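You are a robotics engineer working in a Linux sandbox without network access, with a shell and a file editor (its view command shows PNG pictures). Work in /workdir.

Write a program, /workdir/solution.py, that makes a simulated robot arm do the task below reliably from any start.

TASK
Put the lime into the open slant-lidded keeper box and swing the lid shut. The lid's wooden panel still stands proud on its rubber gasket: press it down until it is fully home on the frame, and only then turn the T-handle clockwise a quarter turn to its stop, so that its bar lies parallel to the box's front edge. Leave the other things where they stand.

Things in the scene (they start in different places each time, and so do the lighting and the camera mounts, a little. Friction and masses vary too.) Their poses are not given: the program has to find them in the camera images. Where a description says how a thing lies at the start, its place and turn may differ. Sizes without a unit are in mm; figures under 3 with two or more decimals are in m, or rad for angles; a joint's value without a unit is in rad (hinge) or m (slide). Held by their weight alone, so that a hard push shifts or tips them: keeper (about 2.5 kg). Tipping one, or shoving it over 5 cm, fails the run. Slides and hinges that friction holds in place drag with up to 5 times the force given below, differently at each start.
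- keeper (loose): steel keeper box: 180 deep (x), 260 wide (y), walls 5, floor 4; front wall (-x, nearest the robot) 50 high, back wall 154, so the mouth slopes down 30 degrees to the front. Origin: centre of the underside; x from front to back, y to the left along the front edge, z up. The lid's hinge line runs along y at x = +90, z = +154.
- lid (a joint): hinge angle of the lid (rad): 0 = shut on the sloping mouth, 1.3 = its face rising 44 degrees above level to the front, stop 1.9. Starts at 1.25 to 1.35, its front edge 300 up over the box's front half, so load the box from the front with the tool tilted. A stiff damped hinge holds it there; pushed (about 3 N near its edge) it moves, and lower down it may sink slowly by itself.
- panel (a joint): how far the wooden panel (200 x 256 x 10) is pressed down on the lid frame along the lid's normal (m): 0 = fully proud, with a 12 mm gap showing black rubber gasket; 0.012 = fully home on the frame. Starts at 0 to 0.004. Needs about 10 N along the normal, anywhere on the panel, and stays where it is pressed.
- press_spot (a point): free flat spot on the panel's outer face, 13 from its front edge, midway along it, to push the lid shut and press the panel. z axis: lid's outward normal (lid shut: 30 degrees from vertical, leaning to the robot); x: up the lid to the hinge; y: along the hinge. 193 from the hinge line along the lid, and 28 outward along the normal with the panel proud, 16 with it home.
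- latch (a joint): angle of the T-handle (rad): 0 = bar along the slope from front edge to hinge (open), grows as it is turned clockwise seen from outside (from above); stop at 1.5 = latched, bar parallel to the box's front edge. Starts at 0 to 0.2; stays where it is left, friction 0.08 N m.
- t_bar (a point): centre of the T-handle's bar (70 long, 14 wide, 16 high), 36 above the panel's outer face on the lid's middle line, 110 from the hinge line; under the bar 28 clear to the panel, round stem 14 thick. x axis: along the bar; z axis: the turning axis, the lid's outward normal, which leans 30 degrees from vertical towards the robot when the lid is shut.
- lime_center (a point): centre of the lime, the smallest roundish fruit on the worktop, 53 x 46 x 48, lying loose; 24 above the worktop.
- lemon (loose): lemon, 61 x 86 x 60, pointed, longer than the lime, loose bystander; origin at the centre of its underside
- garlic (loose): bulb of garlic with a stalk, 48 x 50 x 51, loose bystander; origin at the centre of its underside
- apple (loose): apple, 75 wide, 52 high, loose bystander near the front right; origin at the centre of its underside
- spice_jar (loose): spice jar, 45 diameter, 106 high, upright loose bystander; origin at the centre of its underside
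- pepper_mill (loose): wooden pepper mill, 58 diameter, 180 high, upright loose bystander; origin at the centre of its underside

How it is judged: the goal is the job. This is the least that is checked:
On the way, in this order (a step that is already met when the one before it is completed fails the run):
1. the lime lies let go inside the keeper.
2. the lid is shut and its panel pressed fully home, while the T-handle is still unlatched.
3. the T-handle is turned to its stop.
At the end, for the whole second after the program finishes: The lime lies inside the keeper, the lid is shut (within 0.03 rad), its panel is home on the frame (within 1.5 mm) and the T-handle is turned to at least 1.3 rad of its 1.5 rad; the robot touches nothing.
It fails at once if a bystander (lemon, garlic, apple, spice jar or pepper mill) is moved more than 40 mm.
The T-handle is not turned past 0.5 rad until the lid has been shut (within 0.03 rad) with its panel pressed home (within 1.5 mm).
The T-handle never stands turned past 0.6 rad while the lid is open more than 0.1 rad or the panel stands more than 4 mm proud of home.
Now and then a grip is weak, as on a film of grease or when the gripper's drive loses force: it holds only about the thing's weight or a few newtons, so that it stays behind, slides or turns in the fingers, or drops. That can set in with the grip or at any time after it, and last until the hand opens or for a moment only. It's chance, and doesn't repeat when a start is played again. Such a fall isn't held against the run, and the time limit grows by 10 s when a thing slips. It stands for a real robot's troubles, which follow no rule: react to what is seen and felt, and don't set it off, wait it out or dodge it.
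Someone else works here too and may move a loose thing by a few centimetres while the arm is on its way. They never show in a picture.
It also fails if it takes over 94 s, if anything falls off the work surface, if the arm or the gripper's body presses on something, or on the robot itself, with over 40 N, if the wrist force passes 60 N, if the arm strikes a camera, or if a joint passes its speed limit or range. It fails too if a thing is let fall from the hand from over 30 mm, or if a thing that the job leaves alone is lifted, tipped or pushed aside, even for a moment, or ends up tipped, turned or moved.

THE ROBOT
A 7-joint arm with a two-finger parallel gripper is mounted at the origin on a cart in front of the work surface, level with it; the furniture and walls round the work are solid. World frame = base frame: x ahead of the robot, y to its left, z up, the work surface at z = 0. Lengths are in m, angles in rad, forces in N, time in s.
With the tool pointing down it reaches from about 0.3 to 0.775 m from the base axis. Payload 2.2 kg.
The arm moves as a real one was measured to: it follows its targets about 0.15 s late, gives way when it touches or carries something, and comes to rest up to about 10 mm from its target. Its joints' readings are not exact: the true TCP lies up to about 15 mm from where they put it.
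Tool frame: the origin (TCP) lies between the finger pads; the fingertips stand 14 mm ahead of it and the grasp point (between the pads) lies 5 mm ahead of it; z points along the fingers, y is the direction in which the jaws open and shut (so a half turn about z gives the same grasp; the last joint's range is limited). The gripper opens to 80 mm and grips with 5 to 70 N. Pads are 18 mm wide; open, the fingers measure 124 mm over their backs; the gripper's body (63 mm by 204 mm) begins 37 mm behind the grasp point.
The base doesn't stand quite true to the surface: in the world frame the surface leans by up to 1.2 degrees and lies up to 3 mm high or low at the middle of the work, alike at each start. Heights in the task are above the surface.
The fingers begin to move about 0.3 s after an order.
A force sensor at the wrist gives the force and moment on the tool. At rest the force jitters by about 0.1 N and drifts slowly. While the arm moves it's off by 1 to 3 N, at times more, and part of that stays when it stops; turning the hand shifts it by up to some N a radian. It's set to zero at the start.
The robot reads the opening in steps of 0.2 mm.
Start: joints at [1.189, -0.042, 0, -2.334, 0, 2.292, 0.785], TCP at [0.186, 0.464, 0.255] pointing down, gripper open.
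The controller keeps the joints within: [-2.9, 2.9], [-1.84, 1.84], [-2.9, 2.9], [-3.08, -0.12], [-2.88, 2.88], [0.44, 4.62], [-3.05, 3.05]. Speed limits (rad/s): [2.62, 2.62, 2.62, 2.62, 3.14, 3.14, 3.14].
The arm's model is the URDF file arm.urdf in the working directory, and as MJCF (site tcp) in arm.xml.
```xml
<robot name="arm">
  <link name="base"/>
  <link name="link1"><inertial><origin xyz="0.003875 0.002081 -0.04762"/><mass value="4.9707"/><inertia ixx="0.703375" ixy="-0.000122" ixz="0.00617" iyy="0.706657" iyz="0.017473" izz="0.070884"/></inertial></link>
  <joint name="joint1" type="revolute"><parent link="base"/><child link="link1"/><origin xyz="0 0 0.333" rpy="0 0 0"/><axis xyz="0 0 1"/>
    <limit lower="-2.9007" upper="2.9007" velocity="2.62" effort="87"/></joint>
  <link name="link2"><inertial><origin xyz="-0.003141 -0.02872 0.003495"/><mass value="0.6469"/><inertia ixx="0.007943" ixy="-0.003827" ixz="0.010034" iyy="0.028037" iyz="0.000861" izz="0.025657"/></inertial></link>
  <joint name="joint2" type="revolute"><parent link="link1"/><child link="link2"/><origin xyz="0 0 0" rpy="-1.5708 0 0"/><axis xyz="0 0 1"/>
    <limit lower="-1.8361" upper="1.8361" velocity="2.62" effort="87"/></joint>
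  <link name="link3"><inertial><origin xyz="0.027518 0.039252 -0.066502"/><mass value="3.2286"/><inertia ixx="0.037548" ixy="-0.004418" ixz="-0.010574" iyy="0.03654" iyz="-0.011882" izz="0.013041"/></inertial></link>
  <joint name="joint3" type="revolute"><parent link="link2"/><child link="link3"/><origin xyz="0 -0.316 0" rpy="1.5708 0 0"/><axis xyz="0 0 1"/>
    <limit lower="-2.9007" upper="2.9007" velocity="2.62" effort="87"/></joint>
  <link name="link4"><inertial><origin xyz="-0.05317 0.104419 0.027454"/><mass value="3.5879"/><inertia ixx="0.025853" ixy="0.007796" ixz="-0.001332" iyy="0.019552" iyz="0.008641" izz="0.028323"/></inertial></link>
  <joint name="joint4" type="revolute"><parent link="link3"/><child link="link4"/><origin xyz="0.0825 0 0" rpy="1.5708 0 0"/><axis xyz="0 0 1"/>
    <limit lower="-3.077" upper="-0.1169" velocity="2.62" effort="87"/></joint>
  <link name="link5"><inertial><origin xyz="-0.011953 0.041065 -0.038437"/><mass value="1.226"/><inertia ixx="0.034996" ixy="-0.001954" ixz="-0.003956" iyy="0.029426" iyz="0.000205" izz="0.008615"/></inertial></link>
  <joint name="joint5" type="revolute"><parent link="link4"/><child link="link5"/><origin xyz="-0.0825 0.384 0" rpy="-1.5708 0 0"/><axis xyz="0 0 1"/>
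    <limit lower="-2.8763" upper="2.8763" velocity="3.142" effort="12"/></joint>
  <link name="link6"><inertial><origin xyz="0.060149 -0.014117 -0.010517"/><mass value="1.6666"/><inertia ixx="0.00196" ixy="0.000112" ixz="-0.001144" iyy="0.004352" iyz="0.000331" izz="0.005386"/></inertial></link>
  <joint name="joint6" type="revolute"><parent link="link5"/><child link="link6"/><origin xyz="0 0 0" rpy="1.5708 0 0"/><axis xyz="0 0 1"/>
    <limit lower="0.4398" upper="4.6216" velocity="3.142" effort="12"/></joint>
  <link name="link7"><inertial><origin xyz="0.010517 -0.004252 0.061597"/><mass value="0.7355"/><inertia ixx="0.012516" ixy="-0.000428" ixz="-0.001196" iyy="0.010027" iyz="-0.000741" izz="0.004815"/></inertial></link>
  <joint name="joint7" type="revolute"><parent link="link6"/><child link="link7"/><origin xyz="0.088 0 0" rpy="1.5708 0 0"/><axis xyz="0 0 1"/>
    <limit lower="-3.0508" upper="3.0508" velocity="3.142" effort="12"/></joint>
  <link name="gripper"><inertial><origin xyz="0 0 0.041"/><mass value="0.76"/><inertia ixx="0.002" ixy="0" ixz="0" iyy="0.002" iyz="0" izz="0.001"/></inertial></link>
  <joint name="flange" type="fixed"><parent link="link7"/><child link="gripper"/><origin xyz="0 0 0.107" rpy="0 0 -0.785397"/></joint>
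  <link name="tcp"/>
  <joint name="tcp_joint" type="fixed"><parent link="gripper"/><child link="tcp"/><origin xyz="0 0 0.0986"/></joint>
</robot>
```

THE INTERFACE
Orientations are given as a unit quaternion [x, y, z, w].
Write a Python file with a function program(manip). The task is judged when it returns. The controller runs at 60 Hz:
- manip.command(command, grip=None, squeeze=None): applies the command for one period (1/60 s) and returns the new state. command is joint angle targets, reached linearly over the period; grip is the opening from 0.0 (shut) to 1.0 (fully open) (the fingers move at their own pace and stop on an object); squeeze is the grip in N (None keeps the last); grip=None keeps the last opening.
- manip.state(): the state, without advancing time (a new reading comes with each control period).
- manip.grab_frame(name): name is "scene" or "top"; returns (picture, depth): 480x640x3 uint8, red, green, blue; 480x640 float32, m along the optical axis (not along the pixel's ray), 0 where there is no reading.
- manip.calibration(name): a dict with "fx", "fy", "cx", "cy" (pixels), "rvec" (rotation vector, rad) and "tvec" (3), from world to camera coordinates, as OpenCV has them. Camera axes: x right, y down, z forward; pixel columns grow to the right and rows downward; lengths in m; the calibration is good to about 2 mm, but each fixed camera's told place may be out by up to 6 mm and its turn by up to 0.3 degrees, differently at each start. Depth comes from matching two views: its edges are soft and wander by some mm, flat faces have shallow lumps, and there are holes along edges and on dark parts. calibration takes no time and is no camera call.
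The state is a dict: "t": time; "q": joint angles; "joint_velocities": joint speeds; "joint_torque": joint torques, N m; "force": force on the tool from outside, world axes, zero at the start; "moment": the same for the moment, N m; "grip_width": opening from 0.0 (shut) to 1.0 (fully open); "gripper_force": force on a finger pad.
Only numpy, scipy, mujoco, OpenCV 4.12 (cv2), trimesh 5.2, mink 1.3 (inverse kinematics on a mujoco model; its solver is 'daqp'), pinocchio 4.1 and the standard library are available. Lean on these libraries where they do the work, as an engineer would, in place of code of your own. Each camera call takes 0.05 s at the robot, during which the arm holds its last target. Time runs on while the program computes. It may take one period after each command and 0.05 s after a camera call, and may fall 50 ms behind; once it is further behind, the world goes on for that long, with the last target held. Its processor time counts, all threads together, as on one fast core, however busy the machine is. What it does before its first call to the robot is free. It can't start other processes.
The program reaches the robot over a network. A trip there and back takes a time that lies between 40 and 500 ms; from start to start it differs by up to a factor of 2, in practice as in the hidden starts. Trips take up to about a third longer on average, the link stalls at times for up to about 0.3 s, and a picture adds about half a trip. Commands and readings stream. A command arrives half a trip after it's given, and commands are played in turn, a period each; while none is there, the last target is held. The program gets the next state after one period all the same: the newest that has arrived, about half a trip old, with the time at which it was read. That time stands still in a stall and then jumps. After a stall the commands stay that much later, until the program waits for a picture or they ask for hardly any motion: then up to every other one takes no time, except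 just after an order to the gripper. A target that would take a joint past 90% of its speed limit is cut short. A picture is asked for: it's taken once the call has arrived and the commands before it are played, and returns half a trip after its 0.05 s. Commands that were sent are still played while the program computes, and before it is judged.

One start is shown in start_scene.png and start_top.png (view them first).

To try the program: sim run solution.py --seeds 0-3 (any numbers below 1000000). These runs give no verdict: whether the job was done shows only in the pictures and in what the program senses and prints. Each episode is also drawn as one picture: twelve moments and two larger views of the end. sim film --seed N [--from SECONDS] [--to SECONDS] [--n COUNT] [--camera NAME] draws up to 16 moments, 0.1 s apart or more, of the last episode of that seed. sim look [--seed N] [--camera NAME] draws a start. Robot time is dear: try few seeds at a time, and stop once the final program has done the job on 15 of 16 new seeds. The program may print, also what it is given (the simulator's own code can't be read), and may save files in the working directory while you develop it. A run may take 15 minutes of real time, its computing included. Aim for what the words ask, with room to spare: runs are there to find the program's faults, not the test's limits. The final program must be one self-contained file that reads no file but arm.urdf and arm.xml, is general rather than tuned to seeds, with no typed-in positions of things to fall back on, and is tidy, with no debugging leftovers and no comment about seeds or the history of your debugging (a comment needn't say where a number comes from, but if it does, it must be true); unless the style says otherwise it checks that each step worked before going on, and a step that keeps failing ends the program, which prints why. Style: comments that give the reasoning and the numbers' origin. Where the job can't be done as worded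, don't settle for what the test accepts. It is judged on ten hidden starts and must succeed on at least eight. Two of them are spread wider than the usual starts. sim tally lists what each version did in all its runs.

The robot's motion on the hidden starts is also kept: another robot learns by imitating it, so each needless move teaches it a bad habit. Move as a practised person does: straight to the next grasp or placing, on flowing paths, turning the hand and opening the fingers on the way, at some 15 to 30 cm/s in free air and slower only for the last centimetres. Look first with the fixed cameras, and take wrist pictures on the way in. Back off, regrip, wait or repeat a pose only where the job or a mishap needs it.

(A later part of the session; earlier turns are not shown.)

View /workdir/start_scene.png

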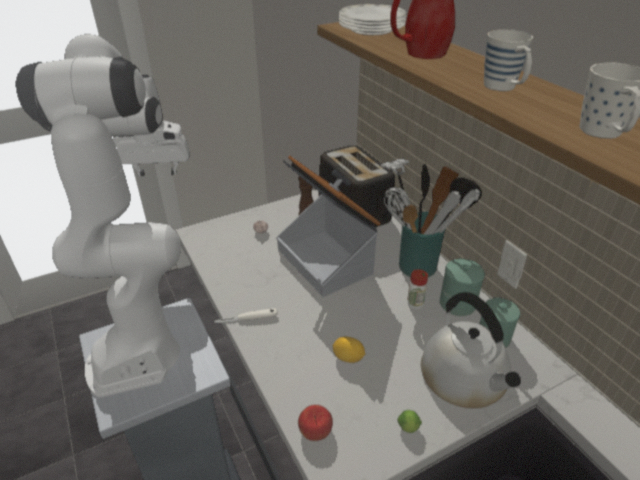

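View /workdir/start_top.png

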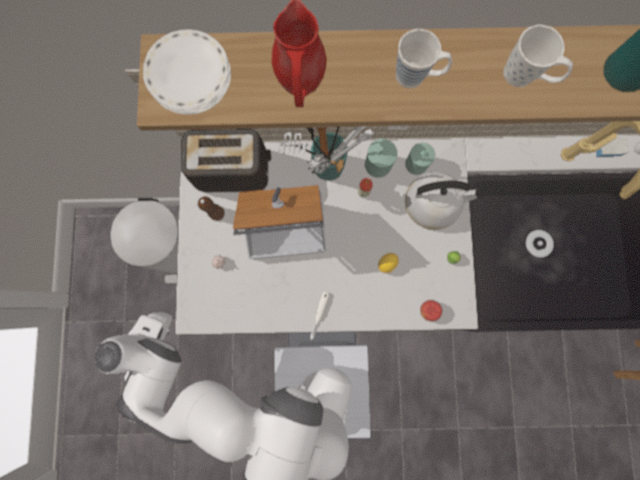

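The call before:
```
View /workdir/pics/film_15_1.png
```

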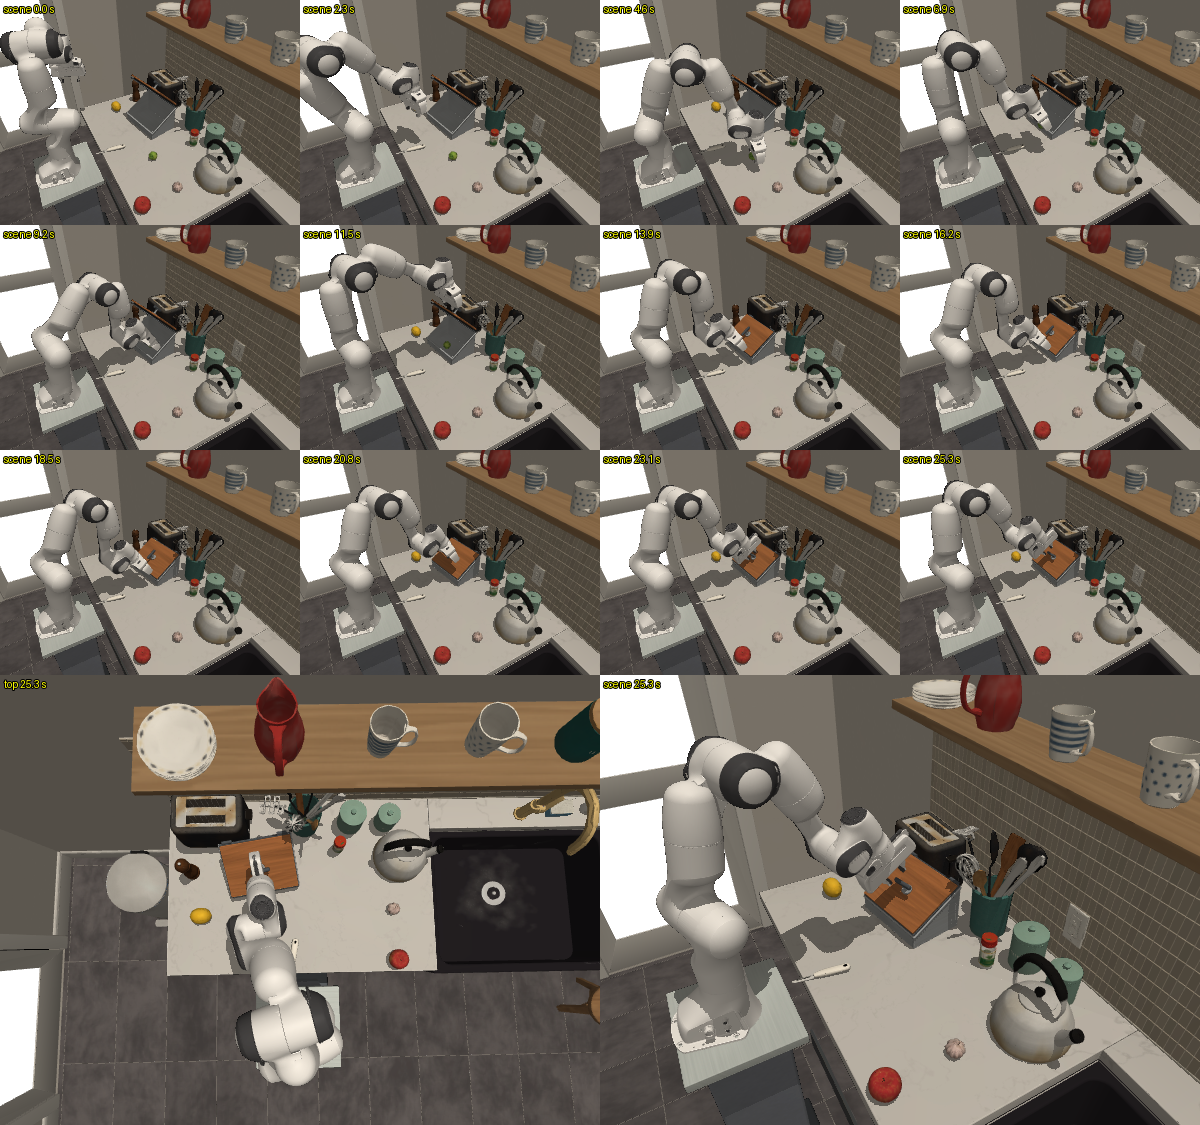

